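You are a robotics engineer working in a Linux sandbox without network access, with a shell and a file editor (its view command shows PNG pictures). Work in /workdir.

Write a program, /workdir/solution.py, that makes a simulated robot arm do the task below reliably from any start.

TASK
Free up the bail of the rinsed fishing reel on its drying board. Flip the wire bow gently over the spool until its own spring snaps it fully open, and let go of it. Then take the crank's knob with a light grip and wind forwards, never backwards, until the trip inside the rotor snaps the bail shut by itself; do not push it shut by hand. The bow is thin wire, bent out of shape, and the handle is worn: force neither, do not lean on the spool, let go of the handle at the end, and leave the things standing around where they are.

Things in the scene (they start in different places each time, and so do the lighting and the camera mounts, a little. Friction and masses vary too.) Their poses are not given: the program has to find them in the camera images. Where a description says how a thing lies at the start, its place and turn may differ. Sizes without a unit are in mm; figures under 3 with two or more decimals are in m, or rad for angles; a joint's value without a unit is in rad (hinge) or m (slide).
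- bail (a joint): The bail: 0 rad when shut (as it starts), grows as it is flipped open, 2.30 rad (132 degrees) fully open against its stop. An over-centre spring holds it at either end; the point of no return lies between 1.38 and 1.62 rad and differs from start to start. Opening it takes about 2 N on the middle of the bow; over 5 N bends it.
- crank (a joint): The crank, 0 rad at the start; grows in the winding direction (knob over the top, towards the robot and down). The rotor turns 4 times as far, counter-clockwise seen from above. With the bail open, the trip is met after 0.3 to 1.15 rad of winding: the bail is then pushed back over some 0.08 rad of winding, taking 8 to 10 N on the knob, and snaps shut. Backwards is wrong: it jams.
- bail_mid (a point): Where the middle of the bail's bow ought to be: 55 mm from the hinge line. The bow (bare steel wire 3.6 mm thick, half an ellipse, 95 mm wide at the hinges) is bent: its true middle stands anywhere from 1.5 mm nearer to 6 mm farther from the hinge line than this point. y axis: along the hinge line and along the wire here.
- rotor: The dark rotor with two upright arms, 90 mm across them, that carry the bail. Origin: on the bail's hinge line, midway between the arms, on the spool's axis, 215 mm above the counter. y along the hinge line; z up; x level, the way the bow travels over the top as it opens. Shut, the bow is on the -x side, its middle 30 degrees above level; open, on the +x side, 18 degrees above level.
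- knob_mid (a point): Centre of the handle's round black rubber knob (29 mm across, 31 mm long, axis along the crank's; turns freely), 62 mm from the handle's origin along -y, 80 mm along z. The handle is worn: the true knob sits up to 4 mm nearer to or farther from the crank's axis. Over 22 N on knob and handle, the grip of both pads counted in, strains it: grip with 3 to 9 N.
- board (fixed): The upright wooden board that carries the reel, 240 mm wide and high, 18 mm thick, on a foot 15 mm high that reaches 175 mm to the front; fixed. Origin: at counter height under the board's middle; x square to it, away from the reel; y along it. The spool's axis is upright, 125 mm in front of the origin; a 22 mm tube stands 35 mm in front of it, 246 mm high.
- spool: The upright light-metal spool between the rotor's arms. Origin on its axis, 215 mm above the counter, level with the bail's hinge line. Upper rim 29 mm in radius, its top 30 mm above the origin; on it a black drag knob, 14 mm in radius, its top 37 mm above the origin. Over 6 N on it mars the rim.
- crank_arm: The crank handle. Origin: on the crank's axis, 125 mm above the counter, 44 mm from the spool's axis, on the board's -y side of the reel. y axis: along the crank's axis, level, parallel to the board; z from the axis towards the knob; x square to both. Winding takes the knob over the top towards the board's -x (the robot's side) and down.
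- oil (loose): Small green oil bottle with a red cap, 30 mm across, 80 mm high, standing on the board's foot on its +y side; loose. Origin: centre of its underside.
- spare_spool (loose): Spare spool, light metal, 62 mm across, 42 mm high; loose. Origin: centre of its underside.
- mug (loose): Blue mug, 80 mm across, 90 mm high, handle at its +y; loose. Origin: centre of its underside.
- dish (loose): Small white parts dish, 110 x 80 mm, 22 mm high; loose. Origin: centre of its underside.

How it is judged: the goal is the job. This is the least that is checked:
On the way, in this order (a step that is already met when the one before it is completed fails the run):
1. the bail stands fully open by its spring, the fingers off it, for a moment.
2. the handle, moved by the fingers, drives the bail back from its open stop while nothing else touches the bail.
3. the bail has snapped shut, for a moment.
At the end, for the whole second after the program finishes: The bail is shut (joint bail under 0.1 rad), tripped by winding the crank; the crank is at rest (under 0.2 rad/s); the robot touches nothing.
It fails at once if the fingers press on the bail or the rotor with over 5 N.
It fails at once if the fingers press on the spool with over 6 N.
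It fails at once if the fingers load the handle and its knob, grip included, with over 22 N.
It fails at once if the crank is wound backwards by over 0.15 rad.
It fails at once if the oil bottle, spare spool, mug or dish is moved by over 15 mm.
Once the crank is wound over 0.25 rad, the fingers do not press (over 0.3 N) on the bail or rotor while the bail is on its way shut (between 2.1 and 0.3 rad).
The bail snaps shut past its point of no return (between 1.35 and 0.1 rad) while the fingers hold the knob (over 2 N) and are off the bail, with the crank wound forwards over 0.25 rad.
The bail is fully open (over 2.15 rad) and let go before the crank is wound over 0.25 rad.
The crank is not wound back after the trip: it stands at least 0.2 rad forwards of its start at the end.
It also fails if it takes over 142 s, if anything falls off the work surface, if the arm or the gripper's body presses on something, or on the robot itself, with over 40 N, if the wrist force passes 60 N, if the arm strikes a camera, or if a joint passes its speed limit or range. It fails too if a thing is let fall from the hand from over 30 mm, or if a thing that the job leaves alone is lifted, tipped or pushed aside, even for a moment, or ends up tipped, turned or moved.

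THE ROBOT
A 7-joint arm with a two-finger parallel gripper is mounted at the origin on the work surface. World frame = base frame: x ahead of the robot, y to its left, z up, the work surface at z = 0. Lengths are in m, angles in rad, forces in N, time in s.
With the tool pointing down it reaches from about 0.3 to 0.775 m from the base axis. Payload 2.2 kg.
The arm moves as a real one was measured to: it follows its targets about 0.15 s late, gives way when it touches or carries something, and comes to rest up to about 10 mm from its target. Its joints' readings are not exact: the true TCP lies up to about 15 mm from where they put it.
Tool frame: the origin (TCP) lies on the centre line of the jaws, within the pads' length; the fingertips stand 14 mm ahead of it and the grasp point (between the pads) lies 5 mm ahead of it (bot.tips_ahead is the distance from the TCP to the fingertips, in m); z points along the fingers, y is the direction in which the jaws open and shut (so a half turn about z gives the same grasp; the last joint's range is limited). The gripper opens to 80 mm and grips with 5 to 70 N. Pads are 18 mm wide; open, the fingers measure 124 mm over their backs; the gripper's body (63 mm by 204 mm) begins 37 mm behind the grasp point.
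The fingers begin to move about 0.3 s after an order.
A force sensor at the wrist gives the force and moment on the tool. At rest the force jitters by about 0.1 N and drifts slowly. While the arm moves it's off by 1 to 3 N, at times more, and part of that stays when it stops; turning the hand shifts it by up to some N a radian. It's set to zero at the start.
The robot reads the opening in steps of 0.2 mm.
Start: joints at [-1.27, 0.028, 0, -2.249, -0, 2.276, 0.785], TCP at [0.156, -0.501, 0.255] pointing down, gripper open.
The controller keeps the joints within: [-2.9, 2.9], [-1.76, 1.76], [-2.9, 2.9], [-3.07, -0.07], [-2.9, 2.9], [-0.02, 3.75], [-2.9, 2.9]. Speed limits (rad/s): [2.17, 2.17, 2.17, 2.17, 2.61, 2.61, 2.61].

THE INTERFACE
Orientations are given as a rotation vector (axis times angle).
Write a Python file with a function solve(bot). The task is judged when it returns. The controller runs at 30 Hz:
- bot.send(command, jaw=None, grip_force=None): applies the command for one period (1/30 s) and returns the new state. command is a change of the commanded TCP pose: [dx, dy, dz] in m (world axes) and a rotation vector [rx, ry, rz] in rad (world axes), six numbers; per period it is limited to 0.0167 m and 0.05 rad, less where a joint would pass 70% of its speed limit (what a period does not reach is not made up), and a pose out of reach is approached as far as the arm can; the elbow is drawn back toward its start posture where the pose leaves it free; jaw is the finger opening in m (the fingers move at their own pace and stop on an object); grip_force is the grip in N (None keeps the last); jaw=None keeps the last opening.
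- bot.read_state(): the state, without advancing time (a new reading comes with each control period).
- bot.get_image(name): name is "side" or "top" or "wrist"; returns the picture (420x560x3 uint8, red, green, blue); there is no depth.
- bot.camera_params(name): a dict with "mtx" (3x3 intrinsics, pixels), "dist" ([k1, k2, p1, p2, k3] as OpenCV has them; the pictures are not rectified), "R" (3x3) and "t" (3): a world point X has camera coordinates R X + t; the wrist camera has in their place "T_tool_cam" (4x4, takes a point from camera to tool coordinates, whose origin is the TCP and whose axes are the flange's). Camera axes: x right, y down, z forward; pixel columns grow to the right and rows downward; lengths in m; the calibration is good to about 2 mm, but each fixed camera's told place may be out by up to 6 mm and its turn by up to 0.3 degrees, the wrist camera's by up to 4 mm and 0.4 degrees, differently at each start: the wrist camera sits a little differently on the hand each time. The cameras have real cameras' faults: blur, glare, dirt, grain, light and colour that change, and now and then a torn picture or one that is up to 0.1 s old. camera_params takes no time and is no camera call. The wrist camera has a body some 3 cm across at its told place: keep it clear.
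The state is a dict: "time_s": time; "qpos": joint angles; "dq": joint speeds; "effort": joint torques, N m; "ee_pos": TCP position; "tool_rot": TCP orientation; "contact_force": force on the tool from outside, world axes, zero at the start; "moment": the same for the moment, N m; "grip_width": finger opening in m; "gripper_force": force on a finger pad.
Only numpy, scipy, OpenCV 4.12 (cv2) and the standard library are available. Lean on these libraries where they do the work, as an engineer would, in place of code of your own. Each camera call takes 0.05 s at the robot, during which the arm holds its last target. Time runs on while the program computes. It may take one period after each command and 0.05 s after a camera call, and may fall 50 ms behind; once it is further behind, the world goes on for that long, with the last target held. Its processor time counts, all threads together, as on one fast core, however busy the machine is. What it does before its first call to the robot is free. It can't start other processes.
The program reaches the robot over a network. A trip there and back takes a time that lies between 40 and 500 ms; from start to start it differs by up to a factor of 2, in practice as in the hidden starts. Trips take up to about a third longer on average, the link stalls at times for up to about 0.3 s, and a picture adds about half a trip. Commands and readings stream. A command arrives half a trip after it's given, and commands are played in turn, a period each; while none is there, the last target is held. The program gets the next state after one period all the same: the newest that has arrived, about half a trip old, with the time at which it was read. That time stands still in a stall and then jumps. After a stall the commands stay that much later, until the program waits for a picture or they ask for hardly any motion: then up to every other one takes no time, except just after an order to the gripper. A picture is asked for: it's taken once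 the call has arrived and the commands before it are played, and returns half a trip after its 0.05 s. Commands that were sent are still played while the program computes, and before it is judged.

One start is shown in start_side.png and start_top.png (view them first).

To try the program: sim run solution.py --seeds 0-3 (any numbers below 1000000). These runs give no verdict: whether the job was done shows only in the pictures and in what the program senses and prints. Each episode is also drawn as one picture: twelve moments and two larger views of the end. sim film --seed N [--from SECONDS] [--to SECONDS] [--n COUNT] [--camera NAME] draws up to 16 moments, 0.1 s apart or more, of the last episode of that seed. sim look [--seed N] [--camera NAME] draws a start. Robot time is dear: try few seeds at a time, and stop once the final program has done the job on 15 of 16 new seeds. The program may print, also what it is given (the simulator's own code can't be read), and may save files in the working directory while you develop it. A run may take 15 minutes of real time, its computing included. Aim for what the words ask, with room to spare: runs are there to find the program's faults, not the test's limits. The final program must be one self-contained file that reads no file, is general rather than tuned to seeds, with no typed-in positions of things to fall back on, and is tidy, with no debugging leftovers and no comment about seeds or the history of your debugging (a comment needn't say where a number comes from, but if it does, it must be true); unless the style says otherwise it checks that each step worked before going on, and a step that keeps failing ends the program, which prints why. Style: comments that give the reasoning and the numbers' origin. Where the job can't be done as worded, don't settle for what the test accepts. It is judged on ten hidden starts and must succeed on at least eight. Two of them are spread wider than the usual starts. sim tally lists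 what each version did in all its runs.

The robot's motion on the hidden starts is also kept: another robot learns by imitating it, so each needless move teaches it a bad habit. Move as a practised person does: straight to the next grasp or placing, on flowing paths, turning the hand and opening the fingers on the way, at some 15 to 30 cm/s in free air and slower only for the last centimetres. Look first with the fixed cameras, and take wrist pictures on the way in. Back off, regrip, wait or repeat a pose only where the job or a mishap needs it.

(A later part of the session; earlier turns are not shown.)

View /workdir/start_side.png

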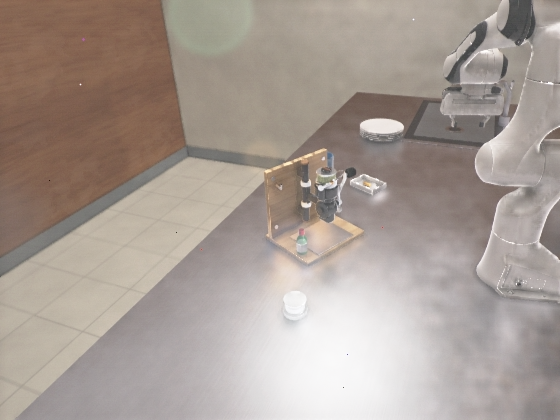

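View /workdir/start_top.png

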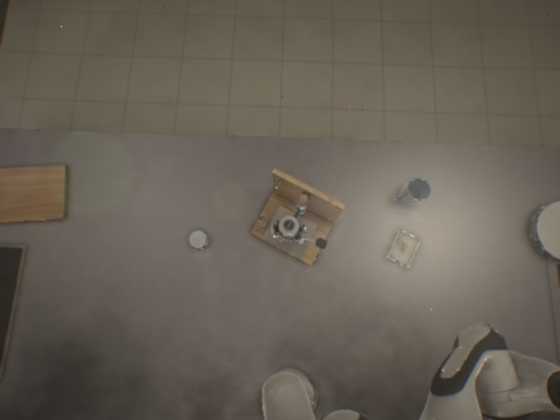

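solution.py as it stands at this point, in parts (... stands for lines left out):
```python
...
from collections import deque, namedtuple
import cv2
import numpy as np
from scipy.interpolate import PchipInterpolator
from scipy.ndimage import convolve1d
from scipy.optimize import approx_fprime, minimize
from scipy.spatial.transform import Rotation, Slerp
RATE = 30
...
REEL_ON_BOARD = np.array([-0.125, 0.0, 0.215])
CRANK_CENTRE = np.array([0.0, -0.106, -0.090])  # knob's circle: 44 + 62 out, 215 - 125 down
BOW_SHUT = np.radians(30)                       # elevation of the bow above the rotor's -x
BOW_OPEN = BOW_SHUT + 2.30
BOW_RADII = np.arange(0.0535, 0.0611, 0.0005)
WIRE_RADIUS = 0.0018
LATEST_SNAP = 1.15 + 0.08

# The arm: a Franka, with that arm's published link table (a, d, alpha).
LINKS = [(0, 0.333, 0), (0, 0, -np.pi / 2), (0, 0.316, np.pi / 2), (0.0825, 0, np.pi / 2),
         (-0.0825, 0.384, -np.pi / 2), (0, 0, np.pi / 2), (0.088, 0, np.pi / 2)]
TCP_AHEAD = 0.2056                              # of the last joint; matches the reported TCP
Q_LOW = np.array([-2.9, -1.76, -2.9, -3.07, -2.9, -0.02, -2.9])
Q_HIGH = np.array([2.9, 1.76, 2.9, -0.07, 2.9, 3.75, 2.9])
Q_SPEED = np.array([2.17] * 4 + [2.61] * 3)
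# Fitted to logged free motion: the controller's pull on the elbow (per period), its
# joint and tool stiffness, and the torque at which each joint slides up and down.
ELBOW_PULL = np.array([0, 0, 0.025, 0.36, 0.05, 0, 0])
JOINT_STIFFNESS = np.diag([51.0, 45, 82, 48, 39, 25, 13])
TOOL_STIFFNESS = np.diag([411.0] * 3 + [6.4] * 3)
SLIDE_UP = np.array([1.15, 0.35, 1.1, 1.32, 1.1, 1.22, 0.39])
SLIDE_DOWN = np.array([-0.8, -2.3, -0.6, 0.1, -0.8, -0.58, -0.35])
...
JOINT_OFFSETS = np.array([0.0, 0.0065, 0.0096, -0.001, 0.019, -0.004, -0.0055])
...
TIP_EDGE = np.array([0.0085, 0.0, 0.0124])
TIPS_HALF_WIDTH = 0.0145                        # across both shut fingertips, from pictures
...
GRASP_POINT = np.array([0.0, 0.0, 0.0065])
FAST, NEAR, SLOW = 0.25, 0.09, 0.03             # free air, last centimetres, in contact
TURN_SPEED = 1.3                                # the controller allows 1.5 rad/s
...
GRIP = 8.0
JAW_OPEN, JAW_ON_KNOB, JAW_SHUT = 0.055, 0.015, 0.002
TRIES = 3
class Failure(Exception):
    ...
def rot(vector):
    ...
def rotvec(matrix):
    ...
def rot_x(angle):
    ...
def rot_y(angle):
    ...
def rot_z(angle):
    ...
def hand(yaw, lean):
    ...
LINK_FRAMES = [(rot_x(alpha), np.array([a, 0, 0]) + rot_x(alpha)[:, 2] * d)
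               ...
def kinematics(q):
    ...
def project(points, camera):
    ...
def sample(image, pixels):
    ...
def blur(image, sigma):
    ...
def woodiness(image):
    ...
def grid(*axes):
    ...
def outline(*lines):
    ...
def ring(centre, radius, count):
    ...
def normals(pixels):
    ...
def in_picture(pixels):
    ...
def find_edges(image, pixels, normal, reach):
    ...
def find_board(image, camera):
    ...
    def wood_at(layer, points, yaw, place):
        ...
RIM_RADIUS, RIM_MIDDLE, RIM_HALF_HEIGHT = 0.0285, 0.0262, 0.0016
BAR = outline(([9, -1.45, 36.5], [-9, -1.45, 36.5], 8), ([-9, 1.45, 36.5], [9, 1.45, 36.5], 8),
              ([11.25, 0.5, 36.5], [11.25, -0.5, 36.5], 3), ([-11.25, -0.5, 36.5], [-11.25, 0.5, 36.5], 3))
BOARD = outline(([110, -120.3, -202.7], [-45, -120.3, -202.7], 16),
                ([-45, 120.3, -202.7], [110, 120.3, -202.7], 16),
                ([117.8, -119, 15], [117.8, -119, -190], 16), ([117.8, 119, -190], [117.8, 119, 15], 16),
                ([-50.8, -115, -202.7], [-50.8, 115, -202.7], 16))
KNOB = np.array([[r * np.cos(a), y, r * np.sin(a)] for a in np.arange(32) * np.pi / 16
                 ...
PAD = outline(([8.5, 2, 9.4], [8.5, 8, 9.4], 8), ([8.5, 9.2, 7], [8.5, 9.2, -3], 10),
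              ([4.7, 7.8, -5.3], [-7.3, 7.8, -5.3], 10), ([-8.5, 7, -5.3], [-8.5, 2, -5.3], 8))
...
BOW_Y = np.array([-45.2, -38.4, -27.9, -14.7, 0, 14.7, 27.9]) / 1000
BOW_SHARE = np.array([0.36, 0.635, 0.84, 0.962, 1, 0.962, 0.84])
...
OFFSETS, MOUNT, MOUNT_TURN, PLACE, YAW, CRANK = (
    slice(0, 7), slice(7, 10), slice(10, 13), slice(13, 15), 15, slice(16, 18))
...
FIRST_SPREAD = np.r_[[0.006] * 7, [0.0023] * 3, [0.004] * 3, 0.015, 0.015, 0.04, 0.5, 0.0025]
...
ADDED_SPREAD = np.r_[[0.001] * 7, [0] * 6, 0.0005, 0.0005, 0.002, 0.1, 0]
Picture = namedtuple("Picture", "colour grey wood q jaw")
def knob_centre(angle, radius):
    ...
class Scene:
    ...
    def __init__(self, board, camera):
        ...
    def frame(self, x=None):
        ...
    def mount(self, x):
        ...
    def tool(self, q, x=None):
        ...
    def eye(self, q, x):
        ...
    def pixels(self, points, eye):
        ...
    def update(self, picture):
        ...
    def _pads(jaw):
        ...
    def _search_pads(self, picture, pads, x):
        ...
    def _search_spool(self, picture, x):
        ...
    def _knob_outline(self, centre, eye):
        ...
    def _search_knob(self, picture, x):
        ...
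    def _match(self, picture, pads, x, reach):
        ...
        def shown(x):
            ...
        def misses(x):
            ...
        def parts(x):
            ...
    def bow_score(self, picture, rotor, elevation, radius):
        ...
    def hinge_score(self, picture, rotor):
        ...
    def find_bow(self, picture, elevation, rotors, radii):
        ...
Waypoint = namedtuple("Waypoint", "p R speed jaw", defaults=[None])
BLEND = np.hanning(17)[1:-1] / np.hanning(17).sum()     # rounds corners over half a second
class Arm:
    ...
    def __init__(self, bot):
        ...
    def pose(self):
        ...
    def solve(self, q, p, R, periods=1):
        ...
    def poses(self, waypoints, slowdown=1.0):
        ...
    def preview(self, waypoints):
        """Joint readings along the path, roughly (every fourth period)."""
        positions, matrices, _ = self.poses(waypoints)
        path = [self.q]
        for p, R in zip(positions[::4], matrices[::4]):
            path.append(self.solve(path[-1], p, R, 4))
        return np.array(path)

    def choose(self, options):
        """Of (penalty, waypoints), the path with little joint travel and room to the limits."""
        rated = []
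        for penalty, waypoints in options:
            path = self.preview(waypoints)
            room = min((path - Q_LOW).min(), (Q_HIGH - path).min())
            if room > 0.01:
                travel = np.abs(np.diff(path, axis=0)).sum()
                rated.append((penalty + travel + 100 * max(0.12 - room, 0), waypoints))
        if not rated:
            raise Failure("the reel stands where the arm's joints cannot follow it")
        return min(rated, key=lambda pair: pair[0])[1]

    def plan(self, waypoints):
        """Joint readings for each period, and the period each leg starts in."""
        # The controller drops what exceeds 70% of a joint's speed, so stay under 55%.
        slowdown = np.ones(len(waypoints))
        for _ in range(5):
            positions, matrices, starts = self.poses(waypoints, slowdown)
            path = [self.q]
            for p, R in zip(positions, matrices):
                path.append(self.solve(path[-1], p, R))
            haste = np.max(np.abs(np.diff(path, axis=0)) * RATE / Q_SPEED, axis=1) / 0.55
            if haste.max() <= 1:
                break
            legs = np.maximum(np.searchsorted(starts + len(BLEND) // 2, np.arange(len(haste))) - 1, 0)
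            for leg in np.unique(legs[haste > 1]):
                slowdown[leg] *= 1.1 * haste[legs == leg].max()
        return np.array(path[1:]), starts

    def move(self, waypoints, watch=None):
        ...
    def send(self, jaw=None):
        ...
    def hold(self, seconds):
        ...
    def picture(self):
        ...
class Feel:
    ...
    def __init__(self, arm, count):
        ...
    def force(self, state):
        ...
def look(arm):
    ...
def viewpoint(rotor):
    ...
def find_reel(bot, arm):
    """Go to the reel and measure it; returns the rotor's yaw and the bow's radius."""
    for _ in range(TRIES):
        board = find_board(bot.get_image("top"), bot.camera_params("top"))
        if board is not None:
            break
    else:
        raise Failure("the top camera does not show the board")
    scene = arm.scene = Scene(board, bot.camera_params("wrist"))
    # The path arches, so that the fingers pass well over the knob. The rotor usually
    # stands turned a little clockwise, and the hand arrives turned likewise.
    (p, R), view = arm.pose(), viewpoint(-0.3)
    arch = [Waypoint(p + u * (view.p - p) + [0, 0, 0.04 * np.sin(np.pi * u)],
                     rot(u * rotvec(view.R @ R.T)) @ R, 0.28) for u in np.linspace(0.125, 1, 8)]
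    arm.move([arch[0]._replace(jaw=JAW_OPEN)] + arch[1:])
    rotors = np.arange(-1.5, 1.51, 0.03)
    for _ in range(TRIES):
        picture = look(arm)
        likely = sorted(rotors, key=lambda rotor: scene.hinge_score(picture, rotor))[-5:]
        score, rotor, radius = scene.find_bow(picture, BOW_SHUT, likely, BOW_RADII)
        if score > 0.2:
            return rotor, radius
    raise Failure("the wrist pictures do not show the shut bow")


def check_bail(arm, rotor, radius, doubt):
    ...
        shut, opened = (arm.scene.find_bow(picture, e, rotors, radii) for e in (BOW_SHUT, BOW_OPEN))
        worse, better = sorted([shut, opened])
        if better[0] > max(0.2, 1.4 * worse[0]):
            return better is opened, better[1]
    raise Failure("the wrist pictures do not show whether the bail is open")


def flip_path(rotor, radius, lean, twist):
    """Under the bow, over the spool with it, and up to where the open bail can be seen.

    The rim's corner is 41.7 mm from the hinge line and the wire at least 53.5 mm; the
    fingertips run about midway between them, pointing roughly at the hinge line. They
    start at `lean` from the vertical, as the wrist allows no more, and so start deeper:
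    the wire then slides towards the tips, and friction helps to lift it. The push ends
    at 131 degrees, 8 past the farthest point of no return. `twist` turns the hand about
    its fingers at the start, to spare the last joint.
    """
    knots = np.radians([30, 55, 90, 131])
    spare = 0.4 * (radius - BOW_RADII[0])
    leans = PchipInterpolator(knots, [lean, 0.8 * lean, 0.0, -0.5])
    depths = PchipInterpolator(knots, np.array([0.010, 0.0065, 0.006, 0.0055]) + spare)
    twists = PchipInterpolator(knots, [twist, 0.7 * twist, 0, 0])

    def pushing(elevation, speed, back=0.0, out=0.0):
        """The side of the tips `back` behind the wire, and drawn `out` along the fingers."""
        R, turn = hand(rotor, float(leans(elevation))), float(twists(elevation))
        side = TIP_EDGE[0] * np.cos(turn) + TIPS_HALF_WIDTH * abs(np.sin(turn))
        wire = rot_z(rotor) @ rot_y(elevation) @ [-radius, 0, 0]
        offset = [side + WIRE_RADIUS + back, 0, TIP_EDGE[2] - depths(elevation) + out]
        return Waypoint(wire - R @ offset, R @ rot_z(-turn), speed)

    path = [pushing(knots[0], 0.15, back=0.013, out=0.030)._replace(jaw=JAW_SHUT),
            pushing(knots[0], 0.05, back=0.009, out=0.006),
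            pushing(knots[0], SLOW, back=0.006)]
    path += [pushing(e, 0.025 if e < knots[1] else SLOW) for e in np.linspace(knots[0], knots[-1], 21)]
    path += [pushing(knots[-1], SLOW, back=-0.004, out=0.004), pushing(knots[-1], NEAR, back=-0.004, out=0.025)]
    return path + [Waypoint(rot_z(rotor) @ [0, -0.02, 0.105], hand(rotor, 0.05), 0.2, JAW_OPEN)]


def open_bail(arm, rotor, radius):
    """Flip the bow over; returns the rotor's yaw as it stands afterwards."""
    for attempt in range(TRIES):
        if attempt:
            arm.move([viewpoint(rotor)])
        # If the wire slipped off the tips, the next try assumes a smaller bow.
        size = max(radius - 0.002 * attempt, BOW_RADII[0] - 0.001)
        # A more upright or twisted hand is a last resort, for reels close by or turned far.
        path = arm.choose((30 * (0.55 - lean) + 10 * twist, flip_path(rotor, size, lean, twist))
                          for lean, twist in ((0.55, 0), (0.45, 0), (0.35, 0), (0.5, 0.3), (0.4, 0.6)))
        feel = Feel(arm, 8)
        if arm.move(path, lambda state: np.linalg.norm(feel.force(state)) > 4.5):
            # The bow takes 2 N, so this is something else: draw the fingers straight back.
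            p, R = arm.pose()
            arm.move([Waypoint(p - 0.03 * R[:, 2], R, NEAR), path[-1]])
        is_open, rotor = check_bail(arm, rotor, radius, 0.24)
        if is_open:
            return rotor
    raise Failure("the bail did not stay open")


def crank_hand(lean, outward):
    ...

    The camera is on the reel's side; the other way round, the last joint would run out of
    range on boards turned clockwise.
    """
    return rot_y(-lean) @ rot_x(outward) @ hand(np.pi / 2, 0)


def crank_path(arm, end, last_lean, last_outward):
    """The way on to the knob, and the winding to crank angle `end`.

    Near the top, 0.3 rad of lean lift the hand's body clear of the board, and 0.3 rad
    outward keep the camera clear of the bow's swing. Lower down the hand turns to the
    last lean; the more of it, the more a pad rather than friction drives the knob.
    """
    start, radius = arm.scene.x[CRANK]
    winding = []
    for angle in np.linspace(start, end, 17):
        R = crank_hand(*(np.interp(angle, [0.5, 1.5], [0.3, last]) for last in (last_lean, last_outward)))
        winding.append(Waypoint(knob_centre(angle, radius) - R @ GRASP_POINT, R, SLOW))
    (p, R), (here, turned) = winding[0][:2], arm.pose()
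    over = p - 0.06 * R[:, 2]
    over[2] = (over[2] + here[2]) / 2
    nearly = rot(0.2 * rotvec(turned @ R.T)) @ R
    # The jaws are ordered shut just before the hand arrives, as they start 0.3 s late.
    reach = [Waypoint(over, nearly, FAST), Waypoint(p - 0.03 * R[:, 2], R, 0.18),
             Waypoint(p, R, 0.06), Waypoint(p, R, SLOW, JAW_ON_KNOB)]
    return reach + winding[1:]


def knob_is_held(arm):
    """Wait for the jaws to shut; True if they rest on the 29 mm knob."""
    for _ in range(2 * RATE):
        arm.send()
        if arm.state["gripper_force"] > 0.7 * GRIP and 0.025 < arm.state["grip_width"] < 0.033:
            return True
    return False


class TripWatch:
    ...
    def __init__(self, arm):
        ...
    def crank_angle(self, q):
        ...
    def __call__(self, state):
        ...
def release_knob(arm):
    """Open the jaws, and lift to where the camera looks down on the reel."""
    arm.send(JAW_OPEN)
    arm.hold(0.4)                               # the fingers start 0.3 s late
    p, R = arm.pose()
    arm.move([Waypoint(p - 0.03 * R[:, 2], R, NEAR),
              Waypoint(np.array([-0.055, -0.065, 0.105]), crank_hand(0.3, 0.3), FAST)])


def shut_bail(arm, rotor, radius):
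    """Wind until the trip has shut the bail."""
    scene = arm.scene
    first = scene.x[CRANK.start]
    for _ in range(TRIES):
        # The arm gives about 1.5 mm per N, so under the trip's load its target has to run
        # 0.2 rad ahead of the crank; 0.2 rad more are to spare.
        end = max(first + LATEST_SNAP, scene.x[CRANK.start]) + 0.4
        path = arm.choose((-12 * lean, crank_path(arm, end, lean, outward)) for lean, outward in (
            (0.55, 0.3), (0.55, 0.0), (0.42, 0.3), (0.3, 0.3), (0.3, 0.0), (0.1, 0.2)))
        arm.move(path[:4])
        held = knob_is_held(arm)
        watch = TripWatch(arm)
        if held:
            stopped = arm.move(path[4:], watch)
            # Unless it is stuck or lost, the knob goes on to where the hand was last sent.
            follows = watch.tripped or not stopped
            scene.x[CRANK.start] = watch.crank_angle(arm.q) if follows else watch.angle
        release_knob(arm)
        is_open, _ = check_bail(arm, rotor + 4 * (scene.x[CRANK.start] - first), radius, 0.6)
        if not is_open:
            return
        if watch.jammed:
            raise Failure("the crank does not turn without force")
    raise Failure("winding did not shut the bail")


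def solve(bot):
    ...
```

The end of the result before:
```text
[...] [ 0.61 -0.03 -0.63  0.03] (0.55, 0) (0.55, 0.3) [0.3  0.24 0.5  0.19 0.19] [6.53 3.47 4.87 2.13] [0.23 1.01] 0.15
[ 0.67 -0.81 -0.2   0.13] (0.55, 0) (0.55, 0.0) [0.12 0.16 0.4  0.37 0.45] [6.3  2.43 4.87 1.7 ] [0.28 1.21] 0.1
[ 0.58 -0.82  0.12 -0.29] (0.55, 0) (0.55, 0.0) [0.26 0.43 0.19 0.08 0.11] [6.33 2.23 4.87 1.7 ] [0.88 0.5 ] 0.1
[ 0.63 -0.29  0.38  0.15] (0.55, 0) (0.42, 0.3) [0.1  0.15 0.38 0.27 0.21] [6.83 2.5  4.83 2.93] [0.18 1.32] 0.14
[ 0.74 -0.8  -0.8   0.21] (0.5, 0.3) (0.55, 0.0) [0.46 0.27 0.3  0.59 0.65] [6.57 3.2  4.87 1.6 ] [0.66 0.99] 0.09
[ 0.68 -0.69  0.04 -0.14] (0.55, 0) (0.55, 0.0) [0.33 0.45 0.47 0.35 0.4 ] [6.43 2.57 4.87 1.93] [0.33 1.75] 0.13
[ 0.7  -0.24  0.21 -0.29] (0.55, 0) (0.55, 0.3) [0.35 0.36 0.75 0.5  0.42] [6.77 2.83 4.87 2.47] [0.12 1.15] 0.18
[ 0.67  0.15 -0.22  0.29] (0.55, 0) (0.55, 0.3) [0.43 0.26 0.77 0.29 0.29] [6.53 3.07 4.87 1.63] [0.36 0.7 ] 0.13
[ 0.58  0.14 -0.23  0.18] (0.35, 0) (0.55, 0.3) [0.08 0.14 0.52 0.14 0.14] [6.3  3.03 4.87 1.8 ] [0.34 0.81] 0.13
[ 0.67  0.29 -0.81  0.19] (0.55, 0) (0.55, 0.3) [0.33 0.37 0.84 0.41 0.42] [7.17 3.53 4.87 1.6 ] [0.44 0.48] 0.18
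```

```bash
cd /workdir; cat > ed.py <<'E'
s=open('solution.py').read()
def rep(a,b):
    global s
    assert s.count(a)==1,(s.count(a),a); s=s.replace(a,b)
def between(a,b,new):
    global s
    i=s.index(a);j=s.index(b,i) if b else len(s);s=s[:i]+new+s[j:]
def save(): open('solution.py','w').write(s)
E
python3 - <<'E'
exec(open('ed.py').read())
rep("Q_HIGH = np.array([2.9, 1.76, 2.9, -0.07, 2.9, 3.75, 2.9])","Q_HIGH = np.array([2.9, 1.76, 2.9, -0.8, 2.9, 3.75, 2.9])   # elbow kept short of stretched")
rep("slowdown[leg] *= 1.1 * haste[legs == leg].max()","slowdown[leg] *= min(1.1 * haste[legs == leg].max(), 2)")
rep("def flip_path(rotor, radius, lean, twist):","def flip_path(rotor, radius, lean, twist, last_lean):")
rep("[lean, 0.8 * lean, 0.0, -0.5]","[lean, 0.8 * lean, 0.0, last_lean]")
rep("    return path + [Waypoint(rot_z(rotor) @ [0, -0.02, 0.105], hand(rotor, 0.05), 0.2, JAW_OPEN)]",
"""    # The look comes on the way to the knob, with a third of the turn for it done.
    yaw = rotor + (np.pi / 2 - rotor) / 3
    return path + [Waypoint(np.array([0, -0.035, 0.1]), hand(yaw, 0.05), 0.2, JAW_OPEN)]""")
between("        # A more upright or twisted","        feel = Feel(arm, 8)",'''        path = arm.choose((penalty, flip_path(rotor, size, *posture)) for penalty, posture in FLIPS)
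''')
rep("def open_bail(",'''# (penalty, (lean, twist, last lean)): the first is best, the others are for reels that
# stand close by, turned far, or far away.
FLIPS = [(0, (0.55, 0, -0.5)), (3, (0.45, 0, -0.5)), (6, (0.35, 0, -0.5)), (12, (0.25, 0, -0.5)),
         (4, (0.5, 0.3, -0.5)), (10, (0.4, 0.6, -0.5)), (6, (0.55, 0, -0.25))]


def open_bail(''')
between("        path = arm.choose((-12","        arm.move(path[:4])",'''        path = arm.choose((-12 * lean, crank_path(arm, end, lean, outward)) for lean, outward in WINDINGS)
''')
rep("def knob_is_held(",'''# (last lean, last outward), for the joints' ranges to choose from.
WINDINGS = [(0.55, 0.3), (0.55, 0.0), (0.42, 0.3), (0.3, 0.3), (0.3, 0.0), (0.1, 0.2), (-0.15, 0.2)]


def knob_is_held(''')
between("    # The path arches","    rotors = np.arange(-1.5",'''    # The rotor usually stands turned a little clockwise, and the hand arrives likewise.
    # Its path bows outwards, away from the base, and upwards, well over the knob.
    (p, R), view = arm.pose(), viewpoint(-0.3)
    origin, axes = scene.frame()
    outwards = (p + view.p) / 2 + axes.T @ origin
    bulge = 0.035 * np.r_[outwards[:2] / np.linalg.norm(outwards[:2]), 1]
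    arch = [Waypoint(p + u * (view.p - p) + np.sin(np.pi * u) * bulge,
                     rot(u * rotvec(view.R @ R.T)) @ R, 0.28) for u in np.linspace(0.125, 1, 8)]
    arm.move([arch[0]._replace(jaw=JAW_OPEN)] + arch[1:])
''')
save()
E
cat > t16.py <<'E'
import solution as S,time,sys;from solution import *
np.set_printoptions(precision=2,suppress=True,linewidth=190)
class Stop(Exception): pass
class Bot:
    def read_state(s):
        q=np.array([-1.27,.028,0,-2.249,0,2.276,.785]);p,R,_=kinematics(q);return dict(qpos=q,ee_pos=p,tool_rot=rotvec(R))
    def get_image(s,n): pass
    def camera_params(s,n): pass
rng=np.random.default_rng(1);room=lambda p:min((p-Q_LOW).min(),(Q_HIGH-p).min())
def mv(self,w,watch=None): self.Q=self.plan(w)[0];self.q=self.Q[-1];raise Stop
Arm.move=mv
for i in range(200):
    xy=np.array([rng.uniform(.41,.64),rng.uniform(-.13,.25)]);rel=rng.uniform(-.95,.4);rotor=rng.uniform(-.9,.5);phi=rng.uniform(-.35,.3)
    psi=np.clip(np.arctan2(xy[1],xy[0])+rel,-.95,.6);S.find_board=lambda *a:np.r_[xy,psi]
    arm=Arm(Bot())
    try: find_reel(arm.bot,arm)
    except Stop: Q0=arm.Q
    arm.scene.x[16]=phi;ch=[(a,flip_path(rotor,.056,*o)) for a,o in FLIPS];stage='flip'
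    try:
        p=arm.choose(ch);k=[c[1] is p for c in ch].index(True);Q=arm.plan(p)[0];arm.q=Q[-1];stage='wind'
        ch=[(-12*o[0],crank_path(arm,phi+1.63,*o)) for o in WINDINGS];p=arm.choose(ch);j=[c[1] is p for c in ch].index(True);Q2=arm.plan(p[:4])[0];arm.q=Q2[-1];Q3=arm.plan(p[4:])[0];arm.q=Q3[-1]
        p,R=arm.pose();Q4=arm.plan([Waypoint(p - 0.03 * R[:, 2], R, NEAR),Waypoint(np.array([-0.055, -0.065, 0.105]), crank_hand(0.3, 0.3), FAST)])[0]
        r=np.array([room(q) for q in(Q0,Q,Q2,Q3,Q4)]);T=np.array([len(q)/30 for q in(Q0,Q,Q2,Q3,Q4)])
        if r.min()<.06 or T.sum()>20.5 or i<6: print(np.r_[xy,psi,rotor,phi],FLIPS[k][1],WINDINGS[j],r,T)
    except Failure as e: print(np.r_[xy,psi,rotor,phi],stage,'FAIL',round(room(Q0),2))
E
OMP_NUM_THREADS=1 python3 t16.py
```

```text
[ 0.53  0.23 -0.34  0.43 -0.15] (0.55, 0, -0.5) (0.55, 0.3) [ 0.33  0.43  0.47  0.09 -0.29] [ 3.43  6.9   1.97  4.87 11.8 ]
[ 0.51  0.18 -0.05 -0.13 -0.33] (0.55, 0, -0.5) (0.55, 0.3) [0.31 0.36 0.58 0.37 0.27] [3.2  6.47 2.57 4.87 3.27]
[ 0.58  0.07 -0.38  0.2  -0.15] (0.55, 0, -0.5) (0.3, 0.3) [0.49 0.45 0.63 0.45 0.39] [3.03 6.8  2.33 4.83 1.6 ]
[ 0.51 -0.08 -0.56 -0.62 -0.18] (0.55, 0, -0.5) (0.42, 0.3) [0.48 0.28 0.47 0.29 0.21] [2.5  6.9  2.77 4.83 2.9 ]
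[ 0.58 -0.02 -0.34  0.47  0.28] (0.55, 0, -0.5) (0.55, 0.3) [0.55 0.41 0.63 0.14 0.14] [2.73 8.3  2.23 4.87 2.77]
[ 0.58  0.08 -0.45 -0.68  0.28] (0.45, 0, -0.5) (0.3, 0.3) [0.48 0.2  0.46 0.41 0.38] [3.03 6.8  2.73 4.83 2.57]
[ 0.42  0.18 -0.32 -0.37 -0.14] (0.55, 0, -0.5) (-0.15, 0.2) [0.21 0.42 0.13 0.01 0.14] [3.17 6.53 2.23 4.77 1.47]
[ 0.57 -0.06 -0.52 -0.89 -0.18] (0.45, 0, -0.5) (0.55, 0.0) [ 0.57  0.16  0.63  0.24 -1.39] [ 2.63  7.07  3.07  4.87 12.4 ]
[ 0.43  0.06 -0.53 -0.71 -0.02] wind FAIL 0.25
[ 0.58 -0.06 -0.52 -0.58  0.2 ] (0.55, 0, -0.5) (0.55, 0.0) [0.58 0.28 0.56 0.18 0.18] [ 2.67  6.87  2.8   4.87 13.17]
[ 0.51  0.01 -0.28 -0.72 -0.21] (0.55, 0, -0.5) (0.55, 0.3) [0.4  0.32 0.52 0.23 0.22] [2.7  7.   2.87 4.87 3.13]
[ 0.57 -0.03 -0.81 -0.84 -0.24] (0.5, 0.3, -0.5) (0.55, 0.3) [ 0.57  0.2   0.47  0.13 -0.26] [ 2.83  6.9   2.73  4.87 11.43]
[ 0.44  0.01 -0.81 -0.06 -0.18] wind FAIL 0.33
[ 0.47 -0.02 -0.86  0.14  0.07] (0.55, 0, -0.5) (-0.15, 0.2) [0.41 0.22 0.08 0.01 0.14] [2.67 6.5  1.93 4.77 1.53]
[ 0.52  0.21 -0.14 -0.87  0.19] (0.5, 0.3, -0.5) (0.42, 0.3) [0.32 0.31 0.42 0.36 0.28] [3.3  7.1  2.87 4.83 4.17]
[ 0.44  0.02 -0.45  0.32 -0.08] (0.35, 0, -0.5) (-0.15, 0.2) [0.27 0.09 0.16 0.05 0.15] [2.63 6.53 2.   4.77 1.47]
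[ 0.45 -0.12 -0.95  0.45  0.07] (0.45, 0, -0.5) (-0.15, 0.2) [0.43 0.1  0.1  0.03 0.15] [2.33 6.7  1.83 4.77 1.53]
[ 0.54  0.24  0.08  0.27 -0.31] (0.55, 0, -0.5) (0.55, 0.0) [0.34 0.37 0.79 0.37 0.34] [ 3.4   7.07  2.33  4.87 15.07]
[ 0.42  0.11 -0.63 -0.8  -0.3 ] wind FAIL 0.25
[ 0.6   0.15 -0.53  0.23  0.19] (0.55, 0, -0.5) (0.42, 0.3) [0.46 0.32 0.52 0.26 0.26] [3.33 6.83 2.03 4.83 9.4 ]
[ 0.45  0.11 -0.45 -0.56 -0.03] (0.55, 0, -0.5) (-0.15, 0.2) [0.27 0.3  0.13 0.03 0.15] [2.97 6.7  2.3  4.77 1.5 ]
[ 0.48  0.18  0.04 -0.52 -0.16] (0.55, 0, -0.5) (0.55, 0.3) [0.27 0.41 0.49 0.16 0.16] [3.13 6.7  2.73 4.87 3.3 ]
[ 0.54  0.2  -0.33 -0.75 -0.09] (0.5, 0.3, -0.5) (0.3, 0.3) [0.36 0.28 0.48 0.35 0.29] [3.37 6.87 2.73 4.83 3.13]
[0.57 0.24 0.47 0.09 0.12] (0.55, 0, -0.5) (0.55, 0.0) [0.4  0.11 1.03 0.37 0.37] [3.37 8.13 2.3  4.87 1.87]
[ 0.62  0.2  -0.45  0.21  0.09] (0.55, 0, -0.25) (0.55, 0.3) [0.46 0.46 0.66 0.17 0.17] [3.53 6.47 2.03 4.87 4.3 ]
[ 0.52  0.2  -0.39 -0.31 -0.  ] (0.55, 0, -0.5) (0.42, 0.3) [0.34 0.21 0.36 0.16 0.11] [3.33 6.57 2.27 4.83 4.8 ]
[ 0.62  0.16 -0.46  0.25 -0.15] (0.55, 0, -0.25) (0.55, 0.3) [0.48 0.55 0.69 0.18 0.18] [ 3.37  6.47  2.13  4.87 11.77]
[ 0.43 -0.1  -0.95  0.27 -0.01] wind FAIL 0.37
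[ 0.45  0.   -0.83  0.01 -0.11] wind FAIL 0.35
[ 0.45 -0.05 -0.69 -0.05  0.19] (0.55, 0, -0.5) (-0.15, 0.2) [0.34 0.12 0.09 0.03 0.14] [2.47 6.47 2.1  4.77 1.57]
[ 0.6  -0.05 -0.36 -0.76 -0.02] (0.55, 0, -0.5) (0.55, 0.0) [0.59 0.26 0.76 0.22 0.22] [2.7  7.1  2.97 4.87 7.27]
[ 0.63  0.01 -0.59 -0.74 -0.07] (0.55, 0, -0.5) (0.55, 0.3) [0.6  0.11 0.7  0.13 0.13] [ 3.    6.83  2.87  4.87 12.2 ]
[ 0.44  0.04 -0.71 -0.14  0.06] wind FAIL 0.3
[ 0.42  0.18 -0.22  0.22  0.07] (0.45, 0, -0.5) (-0.15, 0.2) [0.19 0.12 0.11 0.03 0.15] [3.13 6.5  2.   4.77 1.53]
[ 0.59  0.02 -0.3   0.39 -0.3 ] (0.55, 0, -0.5) (0.55, 0.0) [0.53 0.35 0.79 0.37 0.35] [ 2.9   7.97  2.27  4.87 14.27]
[ 0.48  0.   -0.69  0.44  0.17] (0.45, 0, -0.5) (0.1, 0.2) [0.39 0.15 0.13 0.06 0.08] [2.7  6.73 1.83 4.8  1.57]
[ 0.45  0.01 -0.91 -0.29 -0.32] wind FAIL 0.37
[ 0.42  0.16 -0.26 -0.43  0.03] wind FAIL 0.2
[ 0.41  0.11 -0.37  0.44 -0.22] wind FAIL 0.2
[0.48 0.24 0.22 0.39 0.16] (0.55, 0, -0.5) (0.55, 0.3) [0.26 0.27 0.55 0.11 0.11] [3.3  7.4  2.27 4.87 2.77]
[ 0.52  0.05 -0.41  0.2  -0.31] (0.55, 0, -0.5) (0.55, 0.0) [ 0.4   0.23  0.45  0.14 -1.76] [2.87 6.63 2.3  4.87 7.9 ]
[ 0.52  0.09 -0.29 -0.59 -0.28] (0.55, 0, -0.5) (0.55, 0.0) [ 0.38  0.26  0.49  0.17 -1.9 ] [2.97 6.87 2.77 4.87 9.53]
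```

```bash
cd /workdir; cat > t19.py <<'E'
exec(open('t16.py').read().split('for i in range')[0])
sm=lambda Q:min(np.linalg.svd(kinematics(q)[2],compute_uv=False)[-1] for q in Q)
for i in range(22):
    xy=np.array([rng.uniform(.44,.61),rng.uniform(-.08,.2)]);rel=rng.uniform(-.8,.25);rotor=rng.uniform(-.8,.4);phi=rng.uniform(-.25,.25)
    psi=np.clip(np.arctan2(xy[1],xy[0])+rel,-.95,.6);S.find_board=lambda *a:np.r_[xy,psi]
    arm=Arm(Bot())
    try: find_reel(arm.bot,arm)
    except Stop: pass
    arm.scene.x[16]=phi;Q=arm.preview(flip_path(rotor,.056,*FLIPS[0][1]));arm.q=Q[-1];s=str(np.r_[xy,psi])+' flip %.3f |'%sm(Q)
    for o in WINDINGS[:6]:
        Q=arm.preview(crank_path(arm,phi+1.63,*o));q=arm.q;arm.q=Q[-1];p,R=arm.pose()
        Q4=arm.preview([Waypoint(p - 0.03 * R[:, 2], R, NEAR),Waypoint(np.array([-0.055, -0.065, 0.105]), crank_hand(0.3, 0.3), FAST)]);arm.q=q
        s+=' %.3f/%.3f/%.1f%s'%(sm(Q),sm(Q4),min(9.9,abs(np.diff(Q4,axis=0)).max()*7.5),' ' if room(Q)>.1 else '!')
    print(s)
E
OMP_NUM_THREADS=1 python3 t19.py
```

```text
[ 0.53  0.19 -0.31] flip 0.042 | 0.023/0.007/9.9! 0.017/0.039/4.8  0.027/0.003/9.9  0.036/0.035/3.7  0.056/0.069/1.6  0.071/0.097/0.5 
[ 0.51  0.15 -0.08] flip 0.058 | 0.061/0.048/5.1  0.015/0.023/5.6! 0.064/0.059/2.6  0.072/0.072/1.5  0.045/0.045/0.9  0.109/0.120/0.5 
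[ 0.57  0.07 -0.33] flip 0.048 | 0.055/0.032/6.8! 0.006/0.004/9.9  0.058/0.054/3.5  0.069/0.069/1.6  0.070/0.070/1.8  0.111/0.138/0.5 
[ 0.52 -0.04 -0.46] flip 0.090 | 0.052/0.042/5.6! 0.012/0.010/9.9! 0.055/0.051/3.5  0.063/0.063/1.8  0.026/0.027/1.6  0.094/0.108/0.5 
[ 0.57 -0.   -0.29] flip 0.041 | 0.080/0.069/3.6  0.018/0.007/9.9  0.082/0.081/2.3  0.090/0.090/1.2  0.068/0.065/1.6  0.136/0.152/0.6 
[ 0.56  0.07 -0.38] flip 0.132 | 0.047/0.029/9.9! 0.005/0.009/9.9  0.050/0.037/5.0  0.060/0.060/2.4  0.060/0.060/2.1  0.088/0.109/0.6 
[ 0.53 -0.05 -0.24] flip 0.074 | 0.096/0.091/2.7  0.040/0.026/9.9! 0.098/0.099/1.8  0.108/0.108/1.1  0.043/0.043/0.9  0.149/0.155/0.6 
[ 0.6  -0.07 -0.36] flip 0.097 | 0.080/0.081/2.6  0.030/0.019/1.9  0.091/0.090/1.4  0.120/0.120/0.8  0.104/0.104/1.1  0.167/0.191/0.4 
[0.55 0.16 0.1 ] flip 0.082 | 0.097/0.094/2.6  0.027/0.016/9.9! 0.096/0.096/1.7  0.113/0.113/0.9  0.080/0.078/1.2  0.172/0.182/0.5 
[0.53 0.06 0.11] flip 0.065 | 0.120/0.120/2.0  0.055/0.047/6.0! 0.120/0.120/1.4  0.135/0.135/0.8  0.059/0.060/1.0  0.185/0.186/0.6 
[ 0.56  0.14 -0.35] flip 0.065 | 0.033/0.016/9.9! 0.017/0.051/4.9  0.038/0.023/7.9  0.048/0.048/2.5  0.068/0.076/1.5  0.086/0.116/0.5 
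[0.45 0.16 0.44] flip 0.065 | 0.123/0.124/1.8  0.069/0.055/4.6! 0.125/0.126/1.3  0.137/0.137/0.8  0.053/0.053/1.1  0.172/0.174/0.6 
[ 0.49 -0.08 -0.28] flip 0.104 | 0.083/0.084/2.8  0.042/0.032/9.9! 0.086/0.090/2.0  0.094/0.098/1.2  0.024/0.025/2.1  0.122/0.124/0.6 
[ 0.49 -0.02 -0.17] flip 0.099 | 0.077/0.080/2.8! 0.039/0.021/9.9! 0.081/0.087/2.1  0.089/0.096/1.3  0.021/0.023/2.6  0.115/0.118/0.7 
[0.47 0.06 0.26] flip 0.111 | 0.124/0.127/1.8  0.071/0.059/4.4! 0.126/0.127/1.3  0.137/0.138/0.8  0.053/0.053/1.2  0.169/0.169/0.6 
[0.44 0.11 0.4 ] flip 0.073 | 0.121/0.128/1.7  0.070/0.061/4.3! 0.124/0.128/1.3  0.134/0.135/0.8  0.052/0.052/1.4  0.160/0.161/0.7 
[ 0.55 -0.01 -0.01] flip 0.057 | 0.125/0.125/1.9  0.050/0.052/5.1! 0.126/0.126/1.2  0.147/0.147/0.7  0.081/0.084/1.0  0.199/0.203/0.5 
[ 0.45  0.15 -0.3 ] flip 0.093 | 0.036/0.052/2.8! 0.032/0.037/2.5! 0.016/0.016/2.7! 0.029/0.029/3.0! 0.036/0.036/1.2! 0.062/0.062/0.7!
[ 0.56 -0.03 -0.44] flip 0.133 | 0.064/0.050/5.1  0.008/0.001/9.9! 0.068/0.063/2.9  0.077/0.077/1.4  0.060/0.060/1.8  0.117/0.138/0.5 
[ 0.51 -0.05 -0.23] flip 0.065 | 0.092/0.089/2.7  0.043/0.029/9.9! 0.095/0.095/1.9  0.103/0.104/1.1  0.032/0.033/1.0  0.139/0.142/0.6 
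[0.55 0.04 0.18] flip 0.048 | 0.140/0.140/1.6  0.060/0.068/3.5! 0.147/0.147/1.0  0.171/0.171/0.6  0.097/0.098/1.0  0.200/0.209/0.5 
[ 0.5   0.07 -0.45] flip 0.066 | 0.020/0.003/9.9! 0.027/0.040/2.9! 0.027/0.023/9.1! 0.020/0.022/4.1  0.027/0.027/1.3  0.069/0.075/0.6
```

```bash
cd /workdir; python3 - <<'E'
exec(open('ed.py').read())
between("    def choose(","    def plan(",'''    def choose(self, options):
        """Of (penalty, waypoints), the path that the joints follow best; None if none can.

        It should take little joint travel (the penalties are in rad of it), keep 0.12 rad
        from the limits, and avoid the stretched wrist, where the Jacobian's least singular
        value falls below 0.06 and the joints have to race.
        """
        rated = []
        for penalty, waypoints in options:
            path = self.preview(waypoints)
            room = min((path - Q_LOW).min(), (Q_HIGH - path).min())
            if room > 0.01:
                ease = np.linalg.svd([kinematics(q)[2] for q in path[::2]], compute_uv=False).min()
                travel = np.abs(np.diff(path, axis=0)).sum()
                cost = penalty + travel + 100 * max(0.12 - room, 0) + 200 * max(0.06 - ease, 0)
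                rated.append((cost, waypoints))
        return min(rated, key=lambda pair: pair[0])[1] if rated else None

''')
rep("""in FLIPS)
""","""in FLIPS)
        if path is None:
            raise Failure("the arm's joints cannot follow the bow where the reel stands")
""")
rep("[(0.55, 0.3), (0.55, 0.0), (0.42, 0.3), (0.3, 0.3), (0.3, 0.0), (0.1, 0.2), (-0.15, 0.2)]",'''[(0.55, 0.45), (0.55, 0.3), (0.42, 0.3), (0.3, 0.3), (0.3, 0.0), (0.1, 0.2), (-0.15, 0.2)]


def plan_winding(arm, end):
    """The path to crank angle `end`, or as far as the arm can on a reel close to its base."""
    for last in np.arange(end, arm.scene.x[CRANK.start] + 0.3, -0.15):
        path = arm.choose((-12 * lean, crank_path(arm, last, lean, outward)) for lean, outward in WINDINGS)
        if path is not None:
            return path
    raise Failure("the arm's joints cannot follow the knob where the reel stands")''')
between("        end = max(first","        arm.move(path[:4])","        path = plan_winding(arm, max(first + LATEST_SNAP, scene.x[CRANK.start]) + 0.4)\n")
between("    arm.move([Waypoint(p - 0.03 * R[:, 2], R, NEAR),\n","def shut_bail",'''    clear, above = Waypoint(p - 0.03 * R[:, 2], R, NEAR), np.array([-0.055, -0.065, 0.105])
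    lift = arm.choose((0, [clear, Waypoint(above, crank_hand(lean, 0.3), FAST)]) for lean in (0.45, 0.3, 0.1))
    arm.move(lift or [clear])


''')
save()
t=open('t16.py').read().split("    arm.scene.x[16]=phi;")[0]
t+='''    arm.scene.x[16]=phi;ch=[(a,flip_path(rotor,.056,*o)) for a,o in FLIPS]
    p=arm.choose(ch);k=[c[1] is p for c in ch].index(True);Q=arm.plan(p)[0];arm.q=Q[-1]
    p=plan_winding(arm,phi+1.63);Q2=arm.plan(p[:4])[0];arm.q=Q2[-1];Q3=arm.plan(p[4:])[0];arm.send=arm.hold=lambda *a:0
    R=p[-1].R;e=TripWatch.crank_angle(arm,Q3[-1])-phi;lean=np.arctan2(R[0,2],-R[2,2]);Q4=[]
    for f in(1,.8,.6):
        arm.q=Q3[int(f*len(Q3))-1]
        try: release_knob(arm)
        except Stop: Q4.append(arm.Q)
    r=np.array([room(q) for q in(Q0,Q,Q2,Q3,*Q4)]);T=np.array([len(q)/30 for q in(Q0,Q,Q2,Q3,*Q4)]);leans.append(round(lean,2))
    if r.min()<.03 or T[-3:].max()>3 or T[:4].sum()>18.3 or e<1.6: print(np.r_[xy,psi,rotor,phi],FLIPS[k][1],np.r_[lean,e],r,T)
print(np.unique(leans,return_counts=True))
'''
open('t16.py','w').write('leans=[]\n'+t)
E
OMP_NUM_THREADS=1 python3 t16.py
```

```text
[ 0.58  0.07 -0.38  0.2  -0.15] (0.55, 0, -0.5) [0.54 1.63] [0.49 0.45 0.63 0.23 0.23 0.4  0.41] [3.03 6.8  2.33 4.87 3.2  2.33 1.4 ]
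[ 0.42  0.18 -0.32 -0.37 -0.14] (0.55, 0, -0.5) [-0.14  1.63] [0.21 0.42 0.13 0.01 0.16 0.09 0.03] [3.17 6.53 2.23 4.77 1.47 1.4  1.3 ]
Traceback (most recent call last):
  File "/workdir/t16.py", line 21, in <module>
    p=plan_winding(arm,phi+1.63);Q2=arm.plan(p[:4])[0];arm.q=Q2[-1];Q3=arm.plan(p[4:])[0];arm.send=arm.hold=lambda *a:0
  File "/workdir/solution.py", line 760, in plan_winding
    raise Failure("the arm's joints cannot follow the knob where the reel stands")
solution.Failure: the arm's joints cannot follow the knob where the reel stands
```

```bash
cd /workdir; python3 - <<'E'
exec(open('ed.py').read())
rep("def crank_path(arm, end, last_lean, last_outward):","def crank_path(arm, end, leans, outwards):")
rep('''    Near the top, 0.3 rad of lean lift the hand's body clear of the board, and 0.3 rad
    outward keep the camera clear of the bow's swing. Lower down the hand turns to the
    last lean; the more of it, the more a pad rather than friction drives the knob.
''','''    `leans` and `outwards` are for the top of the knob's circle and for lower down. At the
    top the lean lifts the hand's body clear of the board; lower down, the more of it, the
    more a pad rather than friction drives the knob. Leaning outwards keeps the camera
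    clear of the bow's swing.
''')
rep("R = crank_hand(*(np.interp(angle, [0.5, 1.5], [0.3, last]) for last in (last_lean, last_outward)))","R = crank_hand(np.interp(angle, [0.5, 1.5], leans), np.interp(angle, [0.5, 1.5], outwards))")
between("# (last lean, last outward)","def plan_winding",'''# (penalty, (leans, outwards)): the more upright ones are for reels close to the base.
WINDINGS = [(0, ((0.3, 0.55), (0.3, 0.45))), (1.5, ((0.3, 0.42), (0.3, 0.3))),
            (3, ((0.3, 0.3), (0.3, 0.3))), (3, ((0.3, 0.3), (0.3, 0.0))),
            (5.5, ((0.3, 0.1), (0.3, 0.2))), (9, ((0.2, -0.15), (0.2, 0.2))),
            (12, ((0.12, -0.2), (0.15, 0.2)))]


''')
rep("arm.choose((-12 * lean, crank_path(arm, last, lean, outward)) for lean, outward in WINDINGS)","arm.choose((penalty, crank_path(arm, last, *posture)) for penalty, posture in WINDINGS)")
save()
t=open('t16.py').read()
t=t.replace("    p=plan_winding(arm,phi+1.63);","    try: p=plan_winding(arm,phi+1.63)\n    except Failure: print(np.r_[xy,psi,rotor,phi],'FAIL, board x',xy[0]+.125*np.cos(psi));continue\n    ")
open('t16.py','w').write(t)
E
OMP_NUM_THREADS=1 python3 t16.py; wc -l solution.py
```

```text
[ 0.58  0.07 -0.38  0.2  -0.15] (0.55, 0, -0.5) [0.54 1.63] [0.49 0.45 0.63 0.23 0.23 0.4  0.41] [3.03 6.8  2.33 4.87 3.2  2.33 1.4 ]
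[ 0.58  0.1  -0.39  0.2  -0.19] (0.55, 0, -0.5) [0.54 1.63] [0.46 0.48 0.6  0.2  0.2  0.37 0.38] [3.1  6.77 2.3  4.87 3.7  4.   1.4 ]
[ 0.42  0.11 -0.63 -0.8  -0.3 ] (0.5, 0.3, -0.5) [-0.15  1.63] [0.25 0.15 0.19 0.03 0.05 0.03 0.03] [2.97 6.87 2.27 4.8  1.4  1.33 1.23]
[ 0.58  0.02 -0.53  0.45 -0.18] (0.45, 0, -0.5) [0.54 1.63] [0.52 0.42 0.57 0.17 0.17 0.34 0.35] [2.9  7.1  2.13 4.87 3.7  4.13 1.5 ]
[0.57 0.24 0.47 0.09 0.12] (0.55, 0, -0.5) [0.55 1.63] [0.4  0.11 1.03 0.67 0.73 0.7  0.78] [3.37 8.13 2.3  4.87 1.6  1.5  1.4 ]
[ 0.51  0.2  -0.06 -0.19  0.25] (0.55, 0, -0.5) [0.55 1.63] [0.31 0.44 0.44 0.1  0.1  0.19 0.3 ] [3.27 6.5  2.5  4.87 3.03 2.9  2.23]
[ 0.59 -0.04 -0.62  0.44 -0.11] (0.45, 0, -0.5) [0.55 1.63] [0.58 0.4  0.6  0.16 0.16 0.39 0.39] [2.77 7.27 2.13 4.87 3.73 3.8  1.63]
(array([-0.2 , -0.18, -0.17, -0.15, -0.14,  0.1 ,  0.11,  0.12,  0.13,  0.14,  0.3 ,  0.42,  0.5 ,  0.51,  0.52,  0.53,  0.54,  0.55]), array([ 7,  1,  1, 13,  2, 18,  1,  1,  4,  1, 21,  1, 11, 10,  9,  8, 13, 78]))
843 solution.py
```

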